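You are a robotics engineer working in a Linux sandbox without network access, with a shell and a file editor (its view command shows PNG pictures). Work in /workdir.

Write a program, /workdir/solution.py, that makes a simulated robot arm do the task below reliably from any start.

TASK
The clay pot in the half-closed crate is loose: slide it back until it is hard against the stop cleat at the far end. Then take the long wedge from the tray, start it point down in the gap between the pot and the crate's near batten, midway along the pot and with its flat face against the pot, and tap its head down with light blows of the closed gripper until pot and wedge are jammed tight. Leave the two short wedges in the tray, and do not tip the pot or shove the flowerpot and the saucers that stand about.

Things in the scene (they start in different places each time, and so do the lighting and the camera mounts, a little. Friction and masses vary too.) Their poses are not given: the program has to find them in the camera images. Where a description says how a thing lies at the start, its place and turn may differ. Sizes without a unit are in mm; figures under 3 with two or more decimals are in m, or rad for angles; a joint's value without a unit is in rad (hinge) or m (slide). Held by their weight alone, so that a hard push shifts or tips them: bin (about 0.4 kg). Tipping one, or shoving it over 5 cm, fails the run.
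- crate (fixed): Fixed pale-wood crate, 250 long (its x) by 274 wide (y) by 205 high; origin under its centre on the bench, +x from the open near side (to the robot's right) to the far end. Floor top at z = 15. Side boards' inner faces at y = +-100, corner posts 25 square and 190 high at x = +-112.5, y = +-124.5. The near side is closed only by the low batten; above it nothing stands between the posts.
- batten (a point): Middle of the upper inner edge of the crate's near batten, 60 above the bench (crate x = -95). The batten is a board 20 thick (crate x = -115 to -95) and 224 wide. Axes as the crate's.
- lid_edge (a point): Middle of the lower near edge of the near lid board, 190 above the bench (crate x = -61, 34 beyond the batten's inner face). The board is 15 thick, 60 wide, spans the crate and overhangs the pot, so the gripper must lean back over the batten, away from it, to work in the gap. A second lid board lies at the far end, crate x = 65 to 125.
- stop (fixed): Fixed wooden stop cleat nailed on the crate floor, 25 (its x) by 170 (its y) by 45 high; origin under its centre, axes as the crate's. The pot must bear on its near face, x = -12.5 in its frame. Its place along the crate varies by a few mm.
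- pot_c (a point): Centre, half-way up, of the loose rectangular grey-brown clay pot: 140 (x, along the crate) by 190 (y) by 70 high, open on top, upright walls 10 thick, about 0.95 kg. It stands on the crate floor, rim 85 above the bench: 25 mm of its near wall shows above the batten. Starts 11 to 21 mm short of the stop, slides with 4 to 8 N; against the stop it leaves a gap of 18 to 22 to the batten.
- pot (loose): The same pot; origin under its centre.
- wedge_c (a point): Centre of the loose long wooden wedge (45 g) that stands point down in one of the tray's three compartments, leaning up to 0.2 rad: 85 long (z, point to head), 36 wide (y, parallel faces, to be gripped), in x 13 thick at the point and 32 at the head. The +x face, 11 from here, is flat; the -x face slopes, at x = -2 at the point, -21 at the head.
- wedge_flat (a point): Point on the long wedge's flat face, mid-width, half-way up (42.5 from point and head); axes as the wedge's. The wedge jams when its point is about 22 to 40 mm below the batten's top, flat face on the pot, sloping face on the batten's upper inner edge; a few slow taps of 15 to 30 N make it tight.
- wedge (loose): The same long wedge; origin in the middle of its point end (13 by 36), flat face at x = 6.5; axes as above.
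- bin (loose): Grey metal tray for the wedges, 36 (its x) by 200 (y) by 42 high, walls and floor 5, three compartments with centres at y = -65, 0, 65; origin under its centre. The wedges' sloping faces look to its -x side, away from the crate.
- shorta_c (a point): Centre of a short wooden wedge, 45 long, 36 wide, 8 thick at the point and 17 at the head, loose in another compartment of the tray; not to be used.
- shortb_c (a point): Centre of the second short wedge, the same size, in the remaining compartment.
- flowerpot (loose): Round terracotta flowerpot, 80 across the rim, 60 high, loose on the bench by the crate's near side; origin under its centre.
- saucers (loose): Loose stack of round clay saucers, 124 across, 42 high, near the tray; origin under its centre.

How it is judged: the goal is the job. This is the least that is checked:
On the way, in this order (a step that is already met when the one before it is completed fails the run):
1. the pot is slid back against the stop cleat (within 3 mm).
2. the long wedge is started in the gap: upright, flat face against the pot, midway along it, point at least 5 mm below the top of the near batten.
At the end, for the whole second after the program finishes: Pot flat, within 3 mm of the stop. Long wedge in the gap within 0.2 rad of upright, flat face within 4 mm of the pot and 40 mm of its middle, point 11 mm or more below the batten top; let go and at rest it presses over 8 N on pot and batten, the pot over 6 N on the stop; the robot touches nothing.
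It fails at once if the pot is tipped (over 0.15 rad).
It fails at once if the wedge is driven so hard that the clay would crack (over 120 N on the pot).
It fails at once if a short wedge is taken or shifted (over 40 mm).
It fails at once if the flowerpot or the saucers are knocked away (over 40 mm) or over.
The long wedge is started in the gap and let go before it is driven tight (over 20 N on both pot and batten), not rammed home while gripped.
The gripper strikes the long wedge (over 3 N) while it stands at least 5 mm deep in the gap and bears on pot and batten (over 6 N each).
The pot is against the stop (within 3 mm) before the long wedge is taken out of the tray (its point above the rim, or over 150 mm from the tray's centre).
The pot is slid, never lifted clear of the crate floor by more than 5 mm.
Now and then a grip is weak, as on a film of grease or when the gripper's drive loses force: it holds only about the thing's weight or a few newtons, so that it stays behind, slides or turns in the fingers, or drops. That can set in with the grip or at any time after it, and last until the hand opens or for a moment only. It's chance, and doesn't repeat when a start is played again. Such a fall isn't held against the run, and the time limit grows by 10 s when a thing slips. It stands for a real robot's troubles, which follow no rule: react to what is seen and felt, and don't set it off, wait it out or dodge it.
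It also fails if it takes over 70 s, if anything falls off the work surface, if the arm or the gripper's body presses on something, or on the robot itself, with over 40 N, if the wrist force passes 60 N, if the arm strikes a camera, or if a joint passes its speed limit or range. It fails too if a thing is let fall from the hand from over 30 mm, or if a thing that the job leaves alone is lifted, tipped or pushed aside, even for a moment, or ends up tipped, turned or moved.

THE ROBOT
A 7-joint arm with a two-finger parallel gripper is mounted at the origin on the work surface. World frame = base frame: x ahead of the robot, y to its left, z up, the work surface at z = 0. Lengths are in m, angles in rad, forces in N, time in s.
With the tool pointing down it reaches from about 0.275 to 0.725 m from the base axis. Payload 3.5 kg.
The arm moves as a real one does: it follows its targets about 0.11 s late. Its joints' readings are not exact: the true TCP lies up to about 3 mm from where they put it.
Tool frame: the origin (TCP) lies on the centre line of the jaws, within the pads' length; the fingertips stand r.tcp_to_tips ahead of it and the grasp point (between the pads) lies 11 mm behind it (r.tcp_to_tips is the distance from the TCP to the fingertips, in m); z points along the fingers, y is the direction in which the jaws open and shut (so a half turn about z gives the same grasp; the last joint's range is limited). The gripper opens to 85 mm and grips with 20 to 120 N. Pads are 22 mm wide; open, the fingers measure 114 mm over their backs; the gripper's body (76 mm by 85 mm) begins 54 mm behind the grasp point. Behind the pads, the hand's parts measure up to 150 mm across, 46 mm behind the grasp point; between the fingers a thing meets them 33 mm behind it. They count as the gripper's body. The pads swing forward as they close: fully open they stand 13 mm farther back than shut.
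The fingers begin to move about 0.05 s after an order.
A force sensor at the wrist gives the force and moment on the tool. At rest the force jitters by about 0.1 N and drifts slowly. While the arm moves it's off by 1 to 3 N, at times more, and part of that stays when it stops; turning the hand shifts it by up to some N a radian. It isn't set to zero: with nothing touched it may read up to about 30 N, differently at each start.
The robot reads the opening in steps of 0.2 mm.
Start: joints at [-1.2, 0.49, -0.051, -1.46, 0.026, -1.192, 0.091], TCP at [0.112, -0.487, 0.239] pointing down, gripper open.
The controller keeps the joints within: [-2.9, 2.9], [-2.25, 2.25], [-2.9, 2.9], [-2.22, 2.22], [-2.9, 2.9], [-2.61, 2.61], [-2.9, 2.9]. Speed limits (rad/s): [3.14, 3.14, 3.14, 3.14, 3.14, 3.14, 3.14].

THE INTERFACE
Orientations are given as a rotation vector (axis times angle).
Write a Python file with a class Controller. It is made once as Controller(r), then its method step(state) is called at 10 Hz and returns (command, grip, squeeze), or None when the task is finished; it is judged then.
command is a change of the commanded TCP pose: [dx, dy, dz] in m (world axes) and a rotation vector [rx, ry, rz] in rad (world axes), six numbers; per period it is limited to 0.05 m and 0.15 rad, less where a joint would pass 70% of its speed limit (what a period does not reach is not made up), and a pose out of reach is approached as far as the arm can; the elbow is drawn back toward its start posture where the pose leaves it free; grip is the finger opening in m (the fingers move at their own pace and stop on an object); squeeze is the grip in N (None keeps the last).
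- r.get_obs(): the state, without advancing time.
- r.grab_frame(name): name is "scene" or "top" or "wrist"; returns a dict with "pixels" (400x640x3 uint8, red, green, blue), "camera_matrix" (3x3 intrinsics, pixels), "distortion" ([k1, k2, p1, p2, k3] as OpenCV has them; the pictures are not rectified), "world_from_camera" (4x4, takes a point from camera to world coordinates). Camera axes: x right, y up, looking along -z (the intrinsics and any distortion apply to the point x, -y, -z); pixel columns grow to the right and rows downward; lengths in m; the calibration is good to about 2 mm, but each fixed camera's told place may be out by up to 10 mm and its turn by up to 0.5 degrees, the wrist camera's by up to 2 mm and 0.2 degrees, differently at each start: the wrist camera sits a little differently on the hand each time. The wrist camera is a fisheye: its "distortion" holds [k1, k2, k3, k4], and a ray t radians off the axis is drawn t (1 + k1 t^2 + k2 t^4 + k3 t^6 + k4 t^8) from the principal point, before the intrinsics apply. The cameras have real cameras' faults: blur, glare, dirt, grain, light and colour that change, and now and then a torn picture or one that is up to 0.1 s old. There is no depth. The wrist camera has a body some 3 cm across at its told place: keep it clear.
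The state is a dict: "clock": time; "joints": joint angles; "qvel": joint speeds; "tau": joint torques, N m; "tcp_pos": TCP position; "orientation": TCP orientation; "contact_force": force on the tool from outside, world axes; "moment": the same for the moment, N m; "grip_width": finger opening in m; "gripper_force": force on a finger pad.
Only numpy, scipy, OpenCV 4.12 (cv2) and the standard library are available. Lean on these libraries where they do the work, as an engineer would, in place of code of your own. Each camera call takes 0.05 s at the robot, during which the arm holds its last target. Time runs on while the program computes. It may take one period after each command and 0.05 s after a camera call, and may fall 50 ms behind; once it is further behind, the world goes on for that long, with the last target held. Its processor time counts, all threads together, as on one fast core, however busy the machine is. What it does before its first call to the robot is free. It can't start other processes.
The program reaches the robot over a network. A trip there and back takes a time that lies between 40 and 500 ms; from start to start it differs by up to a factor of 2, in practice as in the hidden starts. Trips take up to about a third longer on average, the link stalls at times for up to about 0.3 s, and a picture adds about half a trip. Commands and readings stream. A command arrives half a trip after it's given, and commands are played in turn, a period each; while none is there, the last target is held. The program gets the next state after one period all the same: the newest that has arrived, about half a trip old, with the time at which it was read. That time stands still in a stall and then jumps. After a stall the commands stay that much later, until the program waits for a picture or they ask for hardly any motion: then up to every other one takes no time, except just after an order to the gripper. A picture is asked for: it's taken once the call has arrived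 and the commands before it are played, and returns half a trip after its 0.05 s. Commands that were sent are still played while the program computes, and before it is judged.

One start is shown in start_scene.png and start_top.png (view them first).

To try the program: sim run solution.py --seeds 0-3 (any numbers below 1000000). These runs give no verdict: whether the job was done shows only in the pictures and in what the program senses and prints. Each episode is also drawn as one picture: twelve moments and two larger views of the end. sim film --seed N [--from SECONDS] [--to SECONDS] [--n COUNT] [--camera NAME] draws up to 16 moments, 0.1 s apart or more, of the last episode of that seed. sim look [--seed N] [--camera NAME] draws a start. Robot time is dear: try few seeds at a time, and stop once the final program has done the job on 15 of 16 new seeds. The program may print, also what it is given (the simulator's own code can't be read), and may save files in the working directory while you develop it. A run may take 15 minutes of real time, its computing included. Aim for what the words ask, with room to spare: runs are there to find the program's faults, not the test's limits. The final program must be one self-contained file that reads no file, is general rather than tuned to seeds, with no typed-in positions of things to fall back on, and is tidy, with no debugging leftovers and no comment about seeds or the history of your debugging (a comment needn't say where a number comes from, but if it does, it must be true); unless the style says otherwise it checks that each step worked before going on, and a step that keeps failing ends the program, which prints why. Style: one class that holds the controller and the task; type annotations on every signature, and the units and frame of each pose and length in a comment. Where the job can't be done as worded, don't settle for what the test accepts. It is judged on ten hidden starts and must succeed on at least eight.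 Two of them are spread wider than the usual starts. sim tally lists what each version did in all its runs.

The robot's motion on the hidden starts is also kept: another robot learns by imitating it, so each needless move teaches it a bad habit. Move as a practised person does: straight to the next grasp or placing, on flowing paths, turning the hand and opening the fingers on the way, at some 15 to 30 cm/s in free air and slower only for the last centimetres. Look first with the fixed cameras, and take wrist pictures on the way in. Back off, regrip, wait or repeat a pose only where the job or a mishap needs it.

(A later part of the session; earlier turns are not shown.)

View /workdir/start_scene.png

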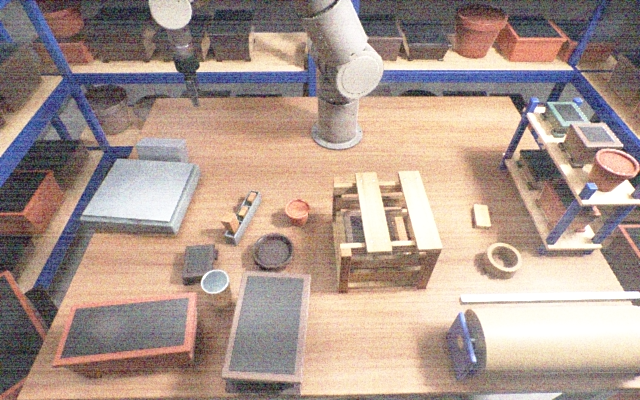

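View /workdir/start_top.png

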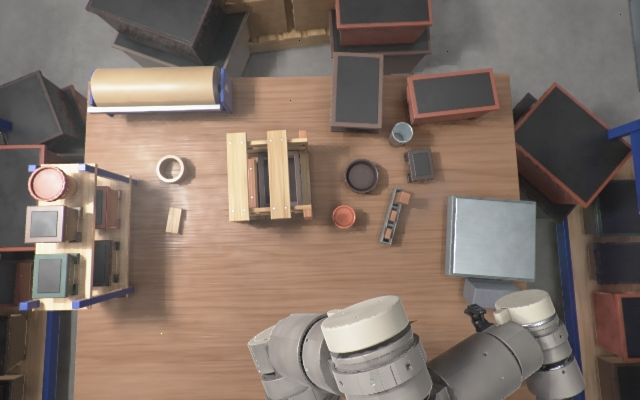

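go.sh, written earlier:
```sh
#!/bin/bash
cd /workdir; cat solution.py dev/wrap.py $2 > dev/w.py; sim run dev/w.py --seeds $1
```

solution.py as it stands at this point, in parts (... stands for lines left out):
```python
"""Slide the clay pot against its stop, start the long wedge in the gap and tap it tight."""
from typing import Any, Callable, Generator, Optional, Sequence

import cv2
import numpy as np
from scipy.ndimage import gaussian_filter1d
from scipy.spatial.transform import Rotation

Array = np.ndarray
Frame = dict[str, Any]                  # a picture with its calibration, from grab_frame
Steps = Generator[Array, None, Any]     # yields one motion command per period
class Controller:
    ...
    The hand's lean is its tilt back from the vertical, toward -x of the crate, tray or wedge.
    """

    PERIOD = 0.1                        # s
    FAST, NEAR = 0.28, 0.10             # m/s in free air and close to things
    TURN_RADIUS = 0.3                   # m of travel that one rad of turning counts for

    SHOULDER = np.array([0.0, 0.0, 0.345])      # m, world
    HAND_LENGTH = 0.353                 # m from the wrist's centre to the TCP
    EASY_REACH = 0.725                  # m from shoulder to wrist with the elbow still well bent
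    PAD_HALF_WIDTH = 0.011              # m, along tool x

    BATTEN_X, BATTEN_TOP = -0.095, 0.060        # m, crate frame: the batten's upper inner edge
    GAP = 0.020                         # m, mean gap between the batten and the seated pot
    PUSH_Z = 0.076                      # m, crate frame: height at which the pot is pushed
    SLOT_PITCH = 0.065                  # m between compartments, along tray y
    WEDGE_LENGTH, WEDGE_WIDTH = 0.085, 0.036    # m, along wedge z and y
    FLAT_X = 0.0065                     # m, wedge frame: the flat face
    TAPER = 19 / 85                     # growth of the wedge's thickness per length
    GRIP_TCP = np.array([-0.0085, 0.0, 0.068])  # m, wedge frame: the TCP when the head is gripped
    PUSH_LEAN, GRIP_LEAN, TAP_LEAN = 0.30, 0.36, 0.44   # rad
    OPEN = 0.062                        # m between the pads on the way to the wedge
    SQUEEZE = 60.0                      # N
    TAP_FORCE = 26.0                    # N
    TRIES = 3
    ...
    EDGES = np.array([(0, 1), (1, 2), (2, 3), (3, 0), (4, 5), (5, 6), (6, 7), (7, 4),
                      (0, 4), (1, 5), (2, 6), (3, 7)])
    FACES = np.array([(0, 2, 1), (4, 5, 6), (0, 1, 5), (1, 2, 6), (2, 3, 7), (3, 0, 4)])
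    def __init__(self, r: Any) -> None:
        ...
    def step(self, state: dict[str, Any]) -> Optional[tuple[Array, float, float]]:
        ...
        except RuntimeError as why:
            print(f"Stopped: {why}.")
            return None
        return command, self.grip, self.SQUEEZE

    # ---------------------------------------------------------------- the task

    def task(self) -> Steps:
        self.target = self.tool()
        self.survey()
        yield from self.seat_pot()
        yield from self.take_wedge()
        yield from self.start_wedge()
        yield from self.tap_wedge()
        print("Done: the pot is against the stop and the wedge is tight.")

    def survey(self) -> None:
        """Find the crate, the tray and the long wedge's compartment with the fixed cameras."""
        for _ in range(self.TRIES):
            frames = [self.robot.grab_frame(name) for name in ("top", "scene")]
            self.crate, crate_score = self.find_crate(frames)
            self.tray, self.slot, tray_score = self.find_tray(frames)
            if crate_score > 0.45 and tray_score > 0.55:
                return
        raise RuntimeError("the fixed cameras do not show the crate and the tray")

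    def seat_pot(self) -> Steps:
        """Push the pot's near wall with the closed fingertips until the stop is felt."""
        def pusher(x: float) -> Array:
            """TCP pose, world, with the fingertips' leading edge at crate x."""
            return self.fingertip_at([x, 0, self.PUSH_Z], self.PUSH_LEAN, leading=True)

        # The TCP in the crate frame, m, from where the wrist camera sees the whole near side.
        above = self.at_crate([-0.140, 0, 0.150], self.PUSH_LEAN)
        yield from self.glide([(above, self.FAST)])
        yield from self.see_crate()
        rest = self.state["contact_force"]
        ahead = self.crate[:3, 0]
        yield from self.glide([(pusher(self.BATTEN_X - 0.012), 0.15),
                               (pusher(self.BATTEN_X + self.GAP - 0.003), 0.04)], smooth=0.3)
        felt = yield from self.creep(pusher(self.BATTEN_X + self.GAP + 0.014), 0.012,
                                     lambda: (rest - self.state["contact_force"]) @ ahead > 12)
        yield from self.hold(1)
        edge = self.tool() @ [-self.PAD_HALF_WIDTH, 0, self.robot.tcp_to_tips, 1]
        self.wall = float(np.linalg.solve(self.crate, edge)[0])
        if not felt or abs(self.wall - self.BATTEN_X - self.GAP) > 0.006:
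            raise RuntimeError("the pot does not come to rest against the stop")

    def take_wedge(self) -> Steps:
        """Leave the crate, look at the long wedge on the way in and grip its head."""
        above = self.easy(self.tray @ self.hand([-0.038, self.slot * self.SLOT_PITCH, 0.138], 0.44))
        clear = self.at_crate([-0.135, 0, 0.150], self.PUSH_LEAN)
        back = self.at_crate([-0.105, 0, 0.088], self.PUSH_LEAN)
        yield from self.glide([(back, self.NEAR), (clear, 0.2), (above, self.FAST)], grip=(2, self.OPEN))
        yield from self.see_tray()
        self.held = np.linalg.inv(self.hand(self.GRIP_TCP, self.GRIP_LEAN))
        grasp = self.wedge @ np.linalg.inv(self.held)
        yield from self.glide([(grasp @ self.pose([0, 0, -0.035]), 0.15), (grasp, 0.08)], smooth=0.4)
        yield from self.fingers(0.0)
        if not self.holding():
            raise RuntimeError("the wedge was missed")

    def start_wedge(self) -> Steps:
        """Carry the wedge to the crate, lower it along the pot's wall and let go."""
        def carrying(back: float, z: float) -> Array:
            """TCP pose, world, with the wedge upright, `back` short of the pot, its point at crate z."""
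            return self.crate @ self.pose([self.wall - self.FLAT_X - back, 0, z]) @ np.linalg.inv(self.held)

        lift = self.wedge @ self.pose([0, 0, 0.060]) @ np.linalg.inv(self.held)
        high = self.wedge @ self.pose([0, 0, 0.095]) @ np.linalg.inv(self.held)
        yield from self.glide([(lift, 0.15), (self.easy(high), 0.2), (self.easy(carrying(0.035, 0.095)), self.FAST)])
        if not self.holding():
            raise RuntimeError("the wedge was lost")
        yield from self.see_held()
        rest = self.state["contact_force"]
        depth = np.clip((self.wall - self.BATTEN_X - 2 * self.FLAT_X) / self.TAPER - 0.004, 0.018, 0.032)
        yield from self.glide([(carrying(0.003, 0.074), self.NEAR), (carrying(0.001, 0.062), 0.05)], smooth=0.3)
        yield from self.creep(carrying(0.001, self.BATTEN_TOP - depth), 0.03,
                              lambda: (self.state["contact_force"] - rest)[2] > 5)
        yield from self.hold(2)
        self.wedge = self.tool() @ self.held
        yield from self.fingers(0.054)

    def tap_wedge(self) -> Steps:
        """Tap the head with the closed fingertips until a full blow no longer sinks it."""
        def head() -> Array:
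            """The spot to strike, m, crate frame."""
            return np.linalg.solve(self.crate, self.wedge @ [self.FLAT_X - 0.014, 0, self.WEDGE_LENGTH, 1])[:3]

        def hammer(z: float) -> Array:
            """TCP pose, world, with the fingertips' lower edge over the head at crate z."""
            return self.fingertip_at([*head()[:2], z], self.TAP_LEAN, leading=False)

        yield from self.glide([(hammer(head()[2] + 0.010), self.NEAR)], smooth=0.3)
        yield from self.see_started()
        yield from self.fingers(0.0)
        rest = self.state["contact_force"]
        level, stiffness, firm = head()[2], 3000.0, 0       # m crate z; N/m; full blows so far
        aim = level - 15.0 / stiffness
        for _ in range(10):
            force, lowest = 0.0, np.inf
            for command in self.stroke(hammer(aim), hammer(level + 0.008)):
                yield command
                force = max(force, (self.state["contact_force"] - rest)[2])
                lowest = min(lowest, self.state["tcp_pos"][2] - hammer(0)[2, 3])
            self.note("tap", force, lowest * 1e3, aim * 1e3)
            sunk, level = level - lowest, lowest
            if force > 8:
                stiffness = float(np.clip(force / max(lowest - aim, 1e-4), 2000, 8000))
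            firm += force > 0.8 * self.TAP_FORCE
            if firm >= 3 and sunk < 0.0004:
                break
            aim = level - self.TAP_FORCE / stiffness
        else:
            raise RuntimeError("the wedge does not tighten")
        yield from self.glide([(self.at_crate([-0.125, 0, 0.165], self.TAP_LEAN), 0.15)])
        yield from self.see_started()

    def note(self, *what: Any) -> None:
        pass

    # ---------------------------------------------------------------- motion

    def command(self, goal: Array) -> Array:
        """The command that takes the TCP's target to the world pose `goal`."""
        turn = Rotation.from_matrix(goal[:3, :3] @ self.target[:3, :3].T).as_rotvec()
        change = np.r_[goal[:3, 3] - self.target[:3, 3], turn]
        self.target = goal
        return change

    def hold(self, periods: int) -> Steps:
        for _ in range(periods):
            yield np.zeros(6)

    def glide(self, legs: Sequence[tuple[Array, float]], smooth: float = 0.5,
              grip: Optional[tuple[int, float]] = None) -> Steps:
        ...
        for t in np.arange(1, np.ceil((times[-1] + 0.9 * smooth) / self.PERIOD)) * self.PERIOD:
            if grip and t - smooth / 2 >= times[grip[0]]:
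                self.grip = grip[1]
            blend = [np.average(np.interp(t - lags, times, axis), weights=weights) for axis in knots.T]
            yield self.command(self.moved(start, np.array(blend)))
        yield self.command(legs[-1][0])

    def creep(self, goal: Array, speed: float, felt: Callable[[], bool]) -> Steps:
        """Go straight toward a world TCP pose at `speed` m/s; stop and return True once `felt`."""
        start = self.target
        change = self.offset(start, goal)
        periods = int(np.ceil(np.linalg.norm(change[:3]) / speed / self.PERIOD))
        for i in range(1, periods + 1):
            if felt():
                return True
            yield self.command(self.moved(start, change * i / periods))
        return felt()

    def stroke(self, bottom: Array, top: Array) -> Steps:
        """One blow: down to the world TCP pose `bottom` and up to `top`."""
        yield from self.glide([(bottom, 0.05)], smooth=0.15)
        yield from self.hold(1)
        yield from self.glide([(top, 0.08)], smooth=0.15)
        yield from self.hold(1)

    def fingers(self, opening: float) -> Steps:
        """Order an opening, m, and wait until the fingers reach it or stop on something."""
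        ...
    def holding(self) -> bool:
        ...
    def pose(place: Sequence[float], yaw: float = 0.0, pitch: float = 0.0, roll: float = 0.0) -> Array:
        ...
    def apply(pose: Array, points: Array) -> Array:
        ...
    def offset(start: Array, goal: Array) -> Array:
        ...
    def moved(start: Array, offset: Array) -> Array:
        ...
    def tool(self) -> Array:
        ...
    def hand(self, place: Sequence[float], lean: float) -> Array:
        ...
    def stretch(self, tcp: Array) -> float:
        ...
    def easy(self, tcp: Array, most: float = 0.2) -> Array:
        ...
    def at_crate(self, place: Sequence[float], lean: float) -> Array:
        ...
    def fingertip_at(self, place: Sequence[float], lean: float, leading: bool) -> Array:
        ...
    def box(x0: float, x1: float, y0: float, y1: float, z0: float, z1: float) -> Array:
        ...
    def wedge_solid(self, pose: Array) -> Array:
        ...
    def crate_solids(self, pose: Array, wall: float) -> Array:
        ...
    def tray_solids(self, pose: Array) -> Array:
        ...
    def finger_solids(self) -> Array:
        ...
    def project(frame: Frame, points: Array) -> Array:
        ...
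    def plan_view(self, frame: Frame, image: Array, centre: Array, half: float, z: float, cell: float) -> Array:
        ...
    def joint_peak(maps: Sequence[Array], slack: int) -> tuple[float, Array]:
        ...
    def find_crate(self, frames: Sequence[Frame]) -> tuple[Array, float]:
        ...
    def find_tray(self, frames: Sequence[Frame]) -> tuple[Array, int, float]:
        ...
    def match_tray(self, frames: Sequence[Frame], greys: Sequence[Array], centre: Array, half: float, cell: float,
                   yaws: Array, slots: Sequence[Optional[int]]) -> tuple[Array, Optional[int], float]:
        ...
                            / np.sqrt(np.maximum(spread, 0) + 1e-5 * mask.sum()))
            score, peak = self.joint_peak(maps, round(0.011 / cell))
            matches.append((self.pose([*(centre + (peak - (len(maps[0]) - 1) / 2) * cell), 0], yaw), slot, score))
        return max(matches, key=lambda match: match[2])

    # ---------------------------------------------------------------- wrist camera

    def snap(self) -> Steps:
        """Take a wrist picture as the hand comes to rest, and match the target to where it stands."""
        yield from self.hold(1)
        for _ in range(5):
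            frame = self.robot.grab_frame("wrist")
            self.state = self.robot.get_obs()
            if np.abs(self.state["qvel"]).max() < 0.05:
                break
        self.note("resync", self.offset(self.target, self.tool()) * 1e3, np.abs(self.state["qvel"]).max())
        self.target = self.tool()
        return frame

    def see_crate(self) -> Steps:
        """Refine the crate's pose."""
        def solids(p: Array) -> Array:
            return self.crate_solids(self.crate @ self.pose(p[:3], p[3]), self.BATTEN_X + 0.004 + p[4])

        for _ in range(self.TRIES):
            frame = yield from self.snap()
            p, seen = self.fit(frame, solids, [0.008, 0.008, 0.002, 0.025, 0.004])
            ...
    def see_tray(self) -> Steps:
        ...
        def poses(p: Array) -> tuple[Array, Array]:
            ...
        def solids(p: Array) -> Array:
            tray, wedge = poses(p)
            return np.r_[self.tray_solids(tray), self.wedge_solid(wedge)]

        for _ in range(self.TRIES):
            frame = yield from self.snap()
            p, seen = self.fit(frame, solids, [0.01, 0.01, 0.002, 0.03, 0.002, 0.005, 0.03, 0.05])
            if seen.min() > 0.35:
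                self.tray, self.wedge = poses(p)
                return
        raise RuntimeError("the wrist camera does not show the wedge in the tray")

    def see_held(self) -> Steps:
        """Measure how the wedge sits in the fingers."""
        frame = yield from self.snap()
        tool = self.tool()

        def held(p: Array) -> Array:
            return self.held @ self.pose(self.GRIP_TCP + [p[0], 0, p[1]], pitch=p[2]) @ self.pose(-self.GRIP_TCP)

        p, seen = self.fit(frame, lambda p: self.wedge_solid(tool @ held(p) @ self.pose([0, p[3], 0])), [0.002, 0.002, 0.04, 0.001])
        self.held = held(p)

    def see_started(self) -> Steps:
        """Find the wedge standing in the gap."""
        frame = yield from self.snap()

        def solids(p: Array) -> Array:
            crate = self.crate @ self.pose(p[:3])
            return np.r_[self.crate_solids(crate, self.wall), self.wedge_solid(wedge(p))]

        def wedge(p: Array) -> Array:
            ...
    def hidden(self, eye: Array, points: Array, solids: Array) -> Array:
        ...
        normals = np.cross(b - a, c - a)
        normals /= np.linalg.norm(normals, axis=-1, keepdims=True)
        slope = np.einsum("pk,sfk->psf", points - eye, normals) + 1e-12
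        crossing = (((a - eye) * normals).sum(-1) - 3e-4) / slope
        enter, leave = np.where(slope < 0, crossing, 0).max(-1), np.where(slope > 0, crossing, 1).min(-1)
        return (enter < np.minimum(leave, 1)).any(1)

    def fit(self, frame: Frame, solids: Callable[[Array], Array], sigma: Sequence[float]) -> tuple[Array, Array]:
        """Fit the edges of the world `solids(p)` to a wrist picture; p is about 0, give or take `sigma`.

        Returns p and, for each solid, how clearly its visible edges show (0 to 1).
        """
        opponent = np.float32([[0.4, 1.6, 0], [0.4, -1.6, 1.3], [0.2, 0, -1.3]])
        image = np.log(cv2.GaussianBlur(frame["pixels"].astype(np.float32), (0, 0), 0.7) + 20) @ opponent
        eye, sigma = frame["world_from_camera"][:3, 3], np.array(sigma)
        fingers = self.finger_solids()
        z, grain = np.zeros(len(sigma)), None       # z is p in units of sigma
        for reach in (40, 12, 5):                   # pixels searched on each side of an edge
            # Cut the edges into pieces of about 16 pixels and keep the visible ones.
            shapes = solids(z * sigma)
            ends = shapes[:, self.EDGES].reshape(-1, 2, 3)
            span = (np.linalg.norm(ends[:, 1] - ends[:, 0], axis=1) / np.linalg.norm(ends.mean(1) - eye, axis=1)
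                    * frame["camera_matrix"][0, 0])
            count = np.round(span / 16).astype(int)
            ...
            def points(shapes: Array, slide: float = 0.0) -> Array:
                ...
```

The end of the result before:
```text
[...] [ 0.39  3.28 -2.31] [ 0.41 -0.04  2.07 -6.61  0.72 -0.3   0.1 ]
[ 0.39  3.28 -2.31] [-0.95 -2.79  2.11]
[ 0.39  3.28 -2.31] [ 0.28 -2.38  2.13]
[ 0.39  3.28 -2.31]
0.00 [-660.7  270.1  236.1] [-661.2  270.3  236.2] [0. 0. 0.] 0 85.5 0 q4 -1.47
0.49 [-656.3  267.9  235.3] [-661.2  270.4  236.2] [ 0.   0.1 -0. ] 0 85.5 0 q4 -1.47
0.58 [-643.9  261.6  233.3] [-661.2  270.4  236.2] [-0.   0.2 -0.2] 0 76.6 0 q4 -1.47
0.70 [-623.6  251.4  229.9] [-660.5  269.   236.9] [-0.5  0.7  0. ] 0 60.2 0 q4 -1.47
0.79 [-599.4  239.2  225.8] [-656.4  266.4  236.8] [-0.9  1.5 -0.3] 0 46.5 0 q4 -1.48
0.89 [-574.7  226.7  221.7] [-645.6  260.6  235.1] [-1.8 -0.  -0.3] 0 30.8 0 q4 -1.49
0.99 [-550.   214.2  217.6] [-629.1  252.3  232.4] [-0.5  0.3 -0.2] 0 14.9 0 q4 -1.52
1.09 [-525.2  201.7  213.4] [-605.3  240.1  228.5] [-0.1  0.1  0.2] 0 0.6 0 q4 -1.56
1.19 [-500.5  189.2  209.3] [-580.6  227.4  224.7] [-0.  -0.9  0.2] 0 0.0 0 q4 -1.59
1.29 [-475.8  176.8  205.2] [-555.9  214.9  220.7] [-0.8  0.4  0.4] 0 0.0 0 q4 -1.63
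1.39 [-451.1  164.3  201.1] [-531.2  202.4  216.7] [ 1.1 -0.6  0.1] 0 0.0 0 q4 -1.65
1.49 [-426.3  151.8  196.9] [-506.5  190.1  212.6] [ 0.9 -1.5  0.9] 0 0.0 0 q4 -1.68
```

```bash
cd /workdir; cat > dev/ed.py <<'E'
import re
def swap(name,new,path='/workdir/solution.py'):
    s=open(path).read()
    m=re.search(r'^    def %s\(.*?(?=^    (?:def |@static|# ---)|\Z)'%name,s,re.S|re.M);assert m,name
    open(path,'w').write(s[:m.start()]+(new.strip('\n')+'\n\n' if new.strip() else '')+s[m.end():])
def rep(a,b,path='/workdir/solution.py'):
    s=open(path).read();assert s.count(a)==1,(s.count(a),a);open(path,'w').write(s.replace(a,b))
E
cd dev; cat > p1.py <<'E'
from ed import *
rep('''    SHOULDER = ''','''    START_TCP = np.array([0.112, -0.487, 0.239])    # m, world: the arm's first target
    SHOULDER = ''')
swap('task','''
    def task(self) -> Steps:
        self.target = self.tool()
        self.target[:3, 3] = self.START_TCP
        self.survey()
        yield from self.seat_pot()
        for _ in range(self.TRIES + 1):
            if (yield from self.take_wedge()) and (yield from self.start_wedge()):
                break
        else:
            raise RuntimeError("the wedge could not be started in the gap")
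        yield from self.tap_wedge()
        print("Done: the pot is against the stop and the wedge is tight.")
''')
swap('seat_pot','''
    def seat_pot(self) -> Steps:
        """Push the pot's near wall with the closed fingertips until the stop is felt."""
        def pusher(x: float) -> Array:
            """TCP pose, world, with the fingertips' leading edge at crate x, m."""
            return self.fingertip_at([x, 0, self.PUSH_Z], self.PUSH_LEAN, leading=True)

        yield from self.glide([(self.at_crate([-0.140, 0, 0.150], self.PUSH_LEAN), self.FAST)])
        yield from self.see_crate()
        rest, ahead = self.state["contact_force"], self.crate[:3, 0]
        yield from self.glide([(pusher(self.BATTEN_X - 0.012), 0.15), (pusher(self.wall - 0.002), 0.04)], smooth=0.3)
        felt = yield from self.creep(pusher(self.wall + 0.014), 0.012,
                                     lambda: (rest - self.state["contact_force"]) @ ahead > 12)
        edge = self.tool() @ [-self.PAD_HALF_WIDTH, 0, self.robot.tcp_to_tips, 1]
        self.wall = float(np.linalg.solve(self.crate, edge)[0])
        if not felt or abs(self.wall - self.BATTEN_X - self.GAP) > 0.007:
            raise RuntimeError("the pot does not come to rest against the stop")
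''')
swap('take_wedge','''
    def take_wedge(self) -> Steps:
        """Go to the tray, look at the long wedge on the way in and grip its head; True if it is held."""
        above = self.easy(self.tray @ self.hand([-0.038, self.slot * self.SLOT_PITCH, 0.138], 0.44))
        legs = self.way_out() + [(above, self.FAST)]
        yield from self.glide(legs, grip=(len(legs) - 1, self.OPEN))
        yield from self.see_tray()
        self.held = np.linalg.inv(self.hand(self.GRIP_TCP, self.GRIP_LEAN))
        grasp = self.wedge @ np.linalg.inv(self.held)
        yield from self.glide([(grasp @ self.pose([0, 0, -0.035]), 0.15), (grasp, 0.08)], smooth=0.4)
        yield from self.fingers(0.0)
        return self.holding()

    def way_out(self) -> list[tuple[Array, float]]:
        """Legs that take the hand out of the crate, if it is in there."""
        x, _, z, _ = np.linalg.solve(self.crate, self.target[:, 3])
        if x < -0.13:
            return []
        return [(self.at_crate([x - 0.018, 0, z + 0.008], self.PUSH_LEAN), self.NEAR),
                (self.at_crate([-0.135, 0, max(z, 0.150)], self.PUSH_LEAN), 0.2)]
''')
swap('start_wedge','''
    def start_wedge(self) -> Steps:
        """Carry the wedge to the crate, lower it along the pot's wall and let go; True if it stands there."""
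        def carrying(back: float, z: float) -> Array:
            """TCP pose, world, with the wedge upright, `back` m short of the pot, its point at crate z, m."""
            return self.crate @ self.pose([self.wall - self.FLAT_X - back, 0, z]) @ np.linalg.inv(self.held)

        lift, high = (self.wedge @ self.pose([0, 0, z]) @ np.linalg.inv(self.held) for z in (0.060, 0.095))
        carry = self.glide([(lift, 0.15), (self.easy(high), 0.2), (self.easy(carrying(0.030, 0.092)), self.FAST)])
        if not (yield from self.watch(carry, self.holding)):
            return False
        yield from self.see_held()

        # Let go a little above the depth at which the wedge fills the gap: it slides the rest by itself.
        depth = np.clip((self.wall - self.BATTEN_X - 2 * self.FLAT_X) / self.TAPER - 0.008, 0.015, 0.028)
        rest = self.state["contact_force"]
        lower = self.glide([(carrying(0.003, 0.074), self.NEAR), (carrying(0.0015, 0.062), 0.05),
                            (carrying(0.0015, self.BATTEN_TOP - depth), 0.035)], smooth=0.3)
        yield from self.watch(lower, lambda: self.holding() and (self.state["contact_force"] - rest)[2] < 5)
        self.wedge = self.target @ self.held
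        yield from self.fingers(0.054)
        yield from self.glide([(self.hammer(self.head()[2] + 0.008), self.NEAR)], smooth=0.3)
        yield from self.see_started()
        return True
''')
swap('tap_wedge','''
    def tap_wedge(self) -> Steps:
        """Tap the head with the closed fingertips until a full blow no longer sinks it."""
        yield from self.fingers(0.0)
        rest = self.state["contact_force"]
        level = self.head()[2]          # m, crate z of the head
        aim = level - 0.002             # m, crate z to which the blow is sent
        firm = 0
        for _ in range(12):
            force, lowest, all_felt = yield from self.blow(aim, level + 0.008, rest)
            self.note("tap", force, lowest * 1e3, aim * 1e3, all_felt)
            if force > 5:
                sunk, level = level - lowest, lowest
                firm += force > 0.8 * self.TAP_FORCE
                if firm >= 3 and sunk < 0.0004 and force > 0.8 * self.TAP_FORCE:
                    break
            if all_felt or force > self.TAP_FORCE:
                aim -= np.clip((self.TAP_FORCE - force) / self.TAP_STIFFNESS, -0.002, 0.002)
        else:
            raise RuntimeError("the wedge does not tighten")
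        yield from self.glide([(self.at_crate([-0.120, 0, 0.165], self.TAP_LEAN), 0.15)])
        yield from self.see_started()

    def blow(self, aim: float, top: float, rest: Array) -> Steps:
        """Strike down to crate z = `aim` and rise to `top` (m); `rest` is the force read with nothing touched.

        Returns the peak force, the lowest crate z reached, and whether the readings came without a gap.
        """
        clocks, forces, heights = [], [], []
        zero = self.hammer(0.0)[2, 3]
        for command in chain(self.glide([(self.hammer(aim), 0.05)], smooth=0.15), self.hold(1),
                             self.glide([(self.hammer(top), 0.08)], smooth=0.15), self.hold(10)):
            if not command.any() and heights and min(heights) < top - 0.005 and heights[-1] > min(heights) + 0.0005:
                break
            yield command
            clocks.append(self.state["clock"])
            forces.append((self.state["contact_force"] - rest)[2])
            heights.append(self.state["tcp_pos"][2] - zero)
        return max(forces), min(heights), np.diff(clocks[-5:]).max() < 0.2

    def head(self) -> Array:
        """The spot to strike on the wedge's head, m, crate frame."""
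        return np.linalg.solve(self.crate, self.wedge @ [self.FLAT_X - 0.014, 0, self.WEDGE_LENGTH, 1])[:3]

    def hammer(self, z: float) -> Array:
        """TCP pose, world, with the fingertips' lower edge over the wedge's head at crate z, m."""
        return self.fingertip_at([*self.head()[:2], z], self.TAP_LEAN, leading=False)
''')
rep('from typing import','from itertools import chain\nfrom typing import')
rep('''    TRIES = 3''','''    TAP_STIFFNESS = 9000.0              # N/m that a blow gains by being sent deeper
    TRIES = 3''')
swap('stroke','''
    def watch(self, motion: Steps, fine: Callable[[], bool]) -> Steps:
        """Play a motion while `fine` holds; True if it ran to its end."""
        before = self.target
        for command in motion:
            if not fine():
                self.target = before
                return False
            before = self.target
            yield command
        return fine()
''')
swap('creep','''
    def creep(self, goal: Array, speed: float, felt: Callable[[], bool]) -> Steps:
        """Go straight toward a world TCP pose at `speed` m/s, on fresh readings only; True once `felt`."""
        start = self.target
        change = self.offset(start, goal)
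        periods = int(np.ceil(np.linalg.norm(change[:3]) / speed / self.PERIOD))
        for i in range(1, periods + 4):
            if felt():
                return True
            clock = self.state["clock"]
            yield self.command(self.moved(start, change * min(i / periods, 1)))
            while self.state["clock"] == clock:
                yield np.zeros(6)
        return felt()
''')
swap('snap','''
    def snap(self) -> Steps:
        """Take a wrist picture as the hand comes to rest, and take note if it fell short of its target."""
        yield from self.hold(1)
        for _ in range(5):
            frame = self.robot.grab_frame("wrist")
            self.state = self.robot.get_obs()
            if np.abs(self.state["qvel"]).max() < 0.05:
                break
        error = self.offset(self.target, self.tool())
        self.note("resync", error * 1e3, np.abs(self.state["qvel"]).max())
        if np.linalg.norm(error[:3]) > 0.004 or np.linalg.norm(error[3:]) > 0.02:
            self.target = self.tool()
        return frame
''')
swap('see_held','''
    def see_held(self) -> Steps:
        """Measure how the wedge sits in the fingers, and the gap in the same picture."""
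        def held(p: Array) -> Array:
            return self.held @ self.pose(self.GRIP_TCP + p[:3], pitch=p[3]) @ self.pose(-self.GRIP_TCP)

        frame = yield from self.snap()
        tool = self.tool()
        p, seen = self.fit(frame, lambda p: self.wedge_solid(tool @ held(p)), [0.003, 0.001, 0.005, 0.1])
        self.held = held(p)
        wedge = self.wedge_solid(tool @ self.held)
        p, seen = self.fit(frame, lambda p: np.r_[self.crate_solids(self.crate @ self.pose(p[:3]), self.wall + p[3]), wedge],
                           [0.001, 0.001, 0.001, 0.0015], reaches=(12, 5))
        self.crate, self.wall = self.crate @ self.pose(p[:3]), self.wall + p[3]
''')
rep('sigma: Sequence[float]) -> tuple[Array, Array]:','sigma: Sequence[float],\n            reaches: Sequence[int] = (40, 12, 5)) -> tuple[Array, Array]:')
rep('for reach in (40, 12, 5):                   #','for reach in reaches:                       #')
rep("if seen.min() > 0.35:","if seen[0] > 0.45 and seen[2] > 0.5:")
E
python3 p1.py; cat > pull.py <<'E'

_B2=Controller
class Controller(_B2):
    def task(s):
        yield from super().task()
        s.grip=.06; yield from s.hold(20)
        g=s.wedge@s.hand(s.GRIP_TCP+[0,0,.002],.36)
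        yield from s.glide([(s.hammer(s.head()[2]+.01),.1),(g,.05)]); yield from s.hold(3)
        yield from s.fingers(0); yield from s.hold(3)
        f0=s.state['contact_force'];F=[]
        for c in s.creep(s.pose([0,0,.008])@s.target,.003,lambda:False):
            yield c; F.append((s.state['contact_force']-f0)[2])
        print('PULL',np.round(F,1))
E
./go.sh 1-3 dev/pull.py
```

```text
seed 1: stopped at 18.94 s: the program stopped with an error, or used up its computing time (18.94 s, 0.17 s of it while the program computed)
  peaks (forces smoothed over 0.04 s; joint_speed as a share of its limit): {'wrist_N': 25.48, 'joint_speed': 0.25}
  printed:
    Traceback (most recent call last):
    numpy._core._exceptions._UFuncOutputCastingError: Cannot cast ufunc 'multiply' output from dtype('float64') to dtype('bool') with casting rule 'same_kind'
    
    During handling of the above exception, another exception occurred:
    
    Traceback (most recent call last):
      File "/workdir/dev/w.py", line 645, in step
        out=super().step(st)
      File "/workdir/dev/w.py", line 72, in step
        command = next(self.script)
      File "/workdir/dev/w.py", line 667, in task
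        yield from super().task()
      File "/workdir/dev/w.py", line 92, in task
        yield from self.tap_wedge()
      File "/workdir/dev/w.py", line 175, in tap_wedge
        self.note("tap", force, lowest * 1e3, aim * 1e3, all_felt)
        ~~~~~~~~~^^^^^^^^^^^^^^^^^^^^^^^^^^^^^^^^^^^^^^^^^^^^^^^^^
      File "/workdir/dev/w.py", line 643, in note
        print(f"{s.state['clock']:.1f}",*[np.round(x,2) if not isinstance(x,str) else x for x in a])
                                          ~~~~~~~~^^^^^
    numpy._core._exceptions._UFuncOutputCastingError: Cannot cast ufunc 'multiply' output from dtype('float64') to dtype('bool') with casting rule 'same_kind'
    tag 493_301 crate yaw -0.30 tray [ 0.4  -0.38] -0.94 0
    3.8 resync [-0.2  -0.97  0.72 -6.19  2.59 -2.54] 0.03
    3.8 see_crate [-4.48 -3.67  0.09 40.9  -0.47] [0.5  0.55 0.45 0.57 0.58]
    6.2 gap 22.99
    9.7 resync [ 0.46  0.54  0.19 -1.61  6.37  1.08] 0.01
    9.7 see_tray [-4.95 -6.73 -0.82 -3.15 -1.85  2.27  6.18 12.82] [0.69 0.49 0.71]
    14.6 resync [ 0.09 -1.65  0.84 -7.42  2.22 -2.12] 0.05
    14.6 see_held [  1.27  -1.57   0.51 -37.33] [0.78]
    14.6 see_held [-0.36  0.05  0.55 -1.51] [0.44 0.55 0.37 0.56 0.57 0.63]
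    17.4 resync [-0.25  0.04  0.74 -5.43  2.67  0.04] 0.04
    17.4 see_started [ 0.35 -0.38 -0.   -0.47  0.23 -8.3   2.19 -5.16 -2.96] [0.55 0.6  0.44 0.54 0.7  0.69]
seed 2: stopped at 17.87 s: the program stopped with an error, or used up its computing time (17.87 s, 0.17 s of it while the program computed)
  peaks (forces smoothed over 0.04 s; joint_speed as a share of its limit): {'wrist_N': 18.02, 'joint_speed': 0.26}
  printed:
    Traceback (most recent call last):
    numpy._core._exceptions._UFuncOutputCastingError: Cannot cast ufunc 'multiply' output from dtype('float64') to dtype('bool') with casting rule 'same_kind'
    
    During handling of the above exception, another exception occurred:
    
    Traceback (most recent call last):
      File "/workdir/dev/w.py", line 645, in step
        out=super().step(st)
      File "/workdir/dev/w.py", line 72, in step
        command = next(self.script)
      File "/workdir/dev/w.py", line 667, in task
        yield from super().task()
      File "/workdir/dev/w.py", line 92, in task
        yield from self.tap_wedge()
      File "/workdir/dev/w.py", line 175, in tap_wedge
        self.note("tap", force, lowest * 1e3, aim * 1e3, all_felt)
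        ~~~~~~~~~^^^^^^^^^^^^^^^^^^^^^^^^^^^^^^^^^^^^^^^^^^^^^^^^^
      File "/workdir/dev/w.py", line 643, in note
        print(f"{s.state['clock']:.1f}",*[np.round(x,2) if not isinstance(x,str) else x for x in a])
                                          ~~~~~~~~^^^^^
    numpy._core._exceptions._UFuncOutputCastingError: Cannot cast ufunc 'multiply' output from dtype('float64') to dtype('bool') with casting rule 'same_kind'
    tag 672_78 crate yaw 0.25 tray [ 0.43 -0.28] -0.24 0
    3.8 resync [-1.04  0.46 -0.91 -7.19  2.44 -0.41] 0.02
    3.8 see_crate [ 0.05  4.97  0.99 20.88 -1.92] [0.47 0.52 0.52 0.49 0.68]
    6.2 gap 19.93
    9.0 resync [ 0.79  0.31  1.22 -6.5   0.81 -0.58] 0.03
    9.0 see_tray [-4.56  6.58  0.19 10.02 -0.47  0.34  3.39 -3.75] [0.73 0.61 0.71]
    13.2 resync [-0.14  0.76  0.92 -6.36 -0.47  0.01] 0.01
    13.2 see_held [ -0.79  -0.08   0.74 -11.09] [0.74]
    13.2 see_held [-0.56 -0.21  0.52  0.64] [0.43 0.51 0.41 0.5  0.59 0.6 ]
    16.2 resync [-0.08 -0.93  0.59 -6.98 -0.22 -1.87] 0.02
    16.2 see_started [ 0.07 -0.63  0.07 -0.17  0.38 -4.36  3.18  7.82 -1.06] [0.52 0.56 0.46 0.55 0.55 0.64]
seed 3: stopped at 15.41 s: the program stopped with an error, or used up its computing time (15.41 s, 0.17 s of it while the program computed)
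  peaks (forces smoothed over 0.04 s; joint_speed as a share of its limit): {'wrist_N': 17.46, 'joint_speed': 0.34}
  printed:
    Traceback (most recent call last):
    numpy._core._exceptions._UFuncOutputCastingError: Cannot cast ufunc 'multiply' output from dtype('float64') to dtype('bool') with casting rule 'same_kind'
    
    During handling of the above exception, another exception occurred:
    
    Traceback (most recent call last):
      File "/workdir/dev/w.py", line 645, in step
        out=super().step(st)
      File "/workdir/dev/w.py", line 72, in step
        command = next(self.script)
      File "/workdir/dev/w.py", line 667, in task
        yield from super().task()
      File "/workdir/dev/w.py", line 92, in task
        yield from self.tap_wedge()
      File "/workdir/dev/w.py", line 175, in tap_wedge
        self.note("tap", force, lowest * 1e3, aim * 1e3, all_felt)
        ~~~~~~~~~^^^^^^^^^^^^^^^^^^^^^^^^^^^^^^^^^^^^^^^^^^^^^^^^^
      File "/workdir/dev/w.py", line 643, in note
        print(f"{s.state['clock']:.1f}",*[np.round(x,2) if not isinstance(x,str) else x for x in a])
                                          ~~~~~~~~^^^^^
    numpy._core._exceptions._UFuncOutputCastingError: Cannot cast ufunc 'multiply' output from dtype('float64') to dtype('bool') with casting rule 'same_kind'
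    tag 500_57 crate yaw 0.05 tray [ 0.51 -0.29] 0.20 0
    3.1 resync [-0.89 -1.08  0.51 -7.97  1.33 -1.49] 0.01
    3.1 see_crate [  2.88  10.36   2.05 -18.87  -1.43] [0.47 0.57 0.57 0.61 0.67]
    5.5 gap 21.09
    7.7 resync [ 0.01  1.   -0.53 -5.49  1.35  0.74] 0.03
    7.7 see_tray [ 3.81  0.88  0.28  0.6   0.63  3.53 10.67  8.38] [0.73 0.53 0.69]
    11.4 resync [ 0.46 -1.54  1.38 -7.6  -0.67 -2.52] 0.01
    11.4 see_held [ -2.05  -1.48   2.43 -30.96] [0.84]
    11.4 see_held [ 0.38 -0.09 -0.05 -1.74] [0.32 0.56 0.49 0.54 0.44 0.64]
    14.0 resync [-0.44 -0.32 -0.23 -6.83  2.2  -0.74] 0.01
    14.0 see_started [ -0.15  -0.11   0.13  -1.44   0.55   6.59  -1.08 -10.9   -4.97] [0.38 0.57 0.51 0.5  0.48 0.64]
seed 1 drawn, picture: /workdir/pics/film_23_1.png
seed 2 drawn, picture: /workdir/pics/film_23_2.png
seed 3 drawn, picture: /workdir/pics/film_23_3.png
3 run
```

```bash
cd /workdir/dev; sed -i 's/np.round(x,2) if/np.round(x*1.0,2) if/' wrap.py; ./go.sh 2-5 dev/pull.py | grep -v resync
```

```text
seed 2: ran (33.92 s, 0.17 s of it while the program computed)
  peaks (forces smoothed over 0.04 s; joint_speed as a share of its limit): {'wrist_N': 27.19, 'joint_speed': 0.26}
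  printed:
    tag 672_78 crate yaw 0.25 tray [ 0.43 -0.28] -0.24 0
    3.8 see_crate [ 0.05  4.97  0.99 20.88 -1.92] [0.47 0.52 0.52 0.49 0.68]
    6.1 gap 19.89
    8.8 see_tray [-5.02  6.39  0.67  6.81  0.63  0.62  3.72  9.69] [0.73 0.61 0.7 ]
    13.1 see_held [ -2.4   -0.14   0.03 -18.76] [0.78]
    13.1 see_held [-0.01 -0.15 -0.1   0.35] [0.45 0.53 0.42 0.51 0.61 0.63]
    16.1 see_started [ 0.   -0.81  0.23 -0.1   1.38 -4.12  5.05  3.88 11.72] [0.52 0.55 0.43 0.57 0.55 0.65]
    17.7 tap 5.57 109.46 109.14 1.0
    18.6 tap 12.22 108.68 107.14 1.0
    19.4 tap 12.91 108.26 105.61 0.0
    20.2 tap 10.91 108.27 105.61 1.0
    21.0 tap 19.09 107.67 103.93 1.0
    21.8 tap 22.69 107.33 103.16 1.0
    22.6 tap 25.35 107.09 102.8 1.0
    23.4 tap 28.45 106.95 102.72 1.0
    24.6 see_started [ -0.19   0.1    0.61  -0.09  -0.22  -5.05  -8.27   0.51 -14.88] [0.49 0.57 0.48 0.56 0.69 0.67]
    Done: the pot is against the stop and the wedge is tight.
    PULL [  0.9   1.1  -1.8  -3.4  -5.1  -7.1 -10.6 -15.3 -16.6 -15.6 -12.5 -11.5 -11.3 -11.3 -11.3 -11.  -11.2 -11.3 -11.1 -11.3 -11.2 -11.3 -11.2 -11.3 -11.4 -11.4 -11.2 -11.3 -11.3 -11.2 -11.4 -11.2]
seed 3: ran (31.57 s, 0.23 s of it while the program computed)
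  peaks (forces smoothed over 0.04 s; joint_speed as a share of its limit): {'wrist_N': 25.53, 'joint_speed': 0.34}
  printed:
    tag 500_57 crate yaw 0.05 tray [ 0.51 -0.29] 0.20 0
    3.1 see_crate [  2.88  10.36   2.05 -18.87  -1.43] [0.47 0.57 0.57 0.61 0.67]
    5.5 gap 21.09
    7.7 see_tray [ 3.81  0.88  0.28  0.6   0.63  3.53 10.67  8.38] [0.73 0.53 0.69]
    11.4 see_held [  0.15  -1.32   0.99 -14.82] [0.84]
    11.4 see_held [ 0.36 -0.08 -0.   -2.24] [0.34 0.56 0.49 0.54 0.44 0.62]
    14.0 see_started [-0.4  -0.1   0.16 -1.57  0.73  6.   -4.23 10.67 -6.83] [0.38 0.58 0.53 0.52 0.52 0.63]
    15.5 tap 0.77 119.49 119.23 0.0
    16.3 tap 0.6 119.43 119.23 1.0
    17.1 tap 1.26 117.56 117.23 1.0
    18.1 tap 11.12 116.2 115.23 1.0
    19.0 tap 20.05 115.29 113.57 1.0
    19.9 tap 23.5 115.11 112.91 1.0
    20.7 tap 24.64 114.97 112.63 1.0
    21.5 tap 25.29 114.86 112.48 1.0
    22.6 see_started [-0.26 -0.03  0.52 -0.71  0.98  2.82  0.07 12.17 -6.48] [0.41 0.59 0.56 0.59 0.5  0.65]
    Done: the pot is against the stop and the wedge is tight.
    PULL [ -0.1  -0.3  -1.7  -2.7  -3.7  -4.6  -5.7  -7.5  -9.8 -17.8 -16.8 -13.9 -13.7 -13.9 -14.2 -14.1 -14.4 -14.2 -14.2 -14.3 -14.1 -14.1 -14.4 -14.4 -14.5 -14.5 -14.3 -14.5 -14.4 -14.4]
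seed 4: ran (30.61 s, 0.17 s of it while the program computed)
  peaks (forces smoothed over 0.04 s; joint_speed as a share of its limit): {'wrist_N': 26.58, 'joint_speed': 0.27}
  printed:
    tag 563_122 crate yaw -0.30 tray [ 0.42 -0.31] 0.26 0
    3.4 see_crate [  1.96 -11.24  -1.66  40.59  -0.41] [0.38 0.54 0.59 0.56 0.56]
    5.9 gap 22.14
    8.5 see_tray [ -0.69 -11.12  -1.14  19.12   0.38   3.13   9.22   8.63] [0.73 0.53 0.73]
    12.6 see_held [ -1.18  -0.97   0.16 -34.31] [0.86]
    12.6 see_held [ 0.18 -0.03  0.45 -0.62] [0.32 0.53 0.53 0.49 0.47 0.66]
    15.6 see_started [-0.12 -0.61  0.11 -0.6   0.84 -3.82 -5.97 -9.48  0.33] [0.35 0.53 0.53 0.47 0.42 0.67]
    17.0 tap 9.87 110.02 109.22 1.0
    17.9 tap 18.97 109.23 107.42 1.0
    18.7 tap 22.89 108.86 106.64 1.0
    19.6 tap 22.58 108.74 106.3 1.0
    20.5 tap 23.92 108.58 105.92 1.0
    21.6 see_started [ -0.14  -0.37   0.28  -0.91   0.67  -4.02   4.53 -10.8    0.99] [0.35 0.59 0.57 0.54 0.51 0.69]
    Done: the pot is against the stop and the wedge is tight.
    PULL [  0.2  -0.    0.1  -0.1  -0.8  -2.   -6.   -9.5 -15.6 -17.5 -14.5 -13.3 -12.8 -12.6 -12.7 -12.7 -12.8 -13.1 -13.2 -13.4 -13.3 -13.4 -13.4 -13.5 -13.3 -13.5 -13.4 -13.6 -13.3 -13.4]
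seed 5: stopped at 16.18 s: the force at the wrist passed 60 N (16.18 s, 0.17 s of it while the program computed)
  peaks (forces smoothed over 0.04 s; joint_speed as a share of its limit): {'wrist_N': 60.91, 'joint_speed': 0.34}
  printed:
    tag 538_231 crate yaw -0.15 tray [ 0.51 -0.23] 0.00 -1
    3.8 see_crate [ 1.77  4.27 -1.19 12.6  -1.88] [0.41 0.54 0.49 0.63 0.54]
    6.2 gap 21.35
    8.9 see_tray [ 2.81  1.04 -1.27 27.19  1.41  2.23 15.37 -9.19] [0.71 0.54 0.68]
    13.1 see_held [  0.2   -1.04   1.26 -29.11] [0.78]
    13.1 see_held [ 0.17 -0.46  0.   -2.62] [0.39 0.49 0.45 0.58 0.48 0.64]
    15.1 see_started [ 0.08 -0.39  0.58  1.26 -3.42  3.73 22.09 19.01 -1.95] [0.48 0.48 0.53 0.59 0.57 0.51]
seed 2 drawn, picture: /workdir/pics/film_27_2.png
seed 3 drawn, picture: /workdir/pics/film_27_3.png
seed 4 drawn, picture: /workdir/pics/film_27_4.png
seed 5 drawn, picture: /workdir/pics/film_27_5.png
4 run
```

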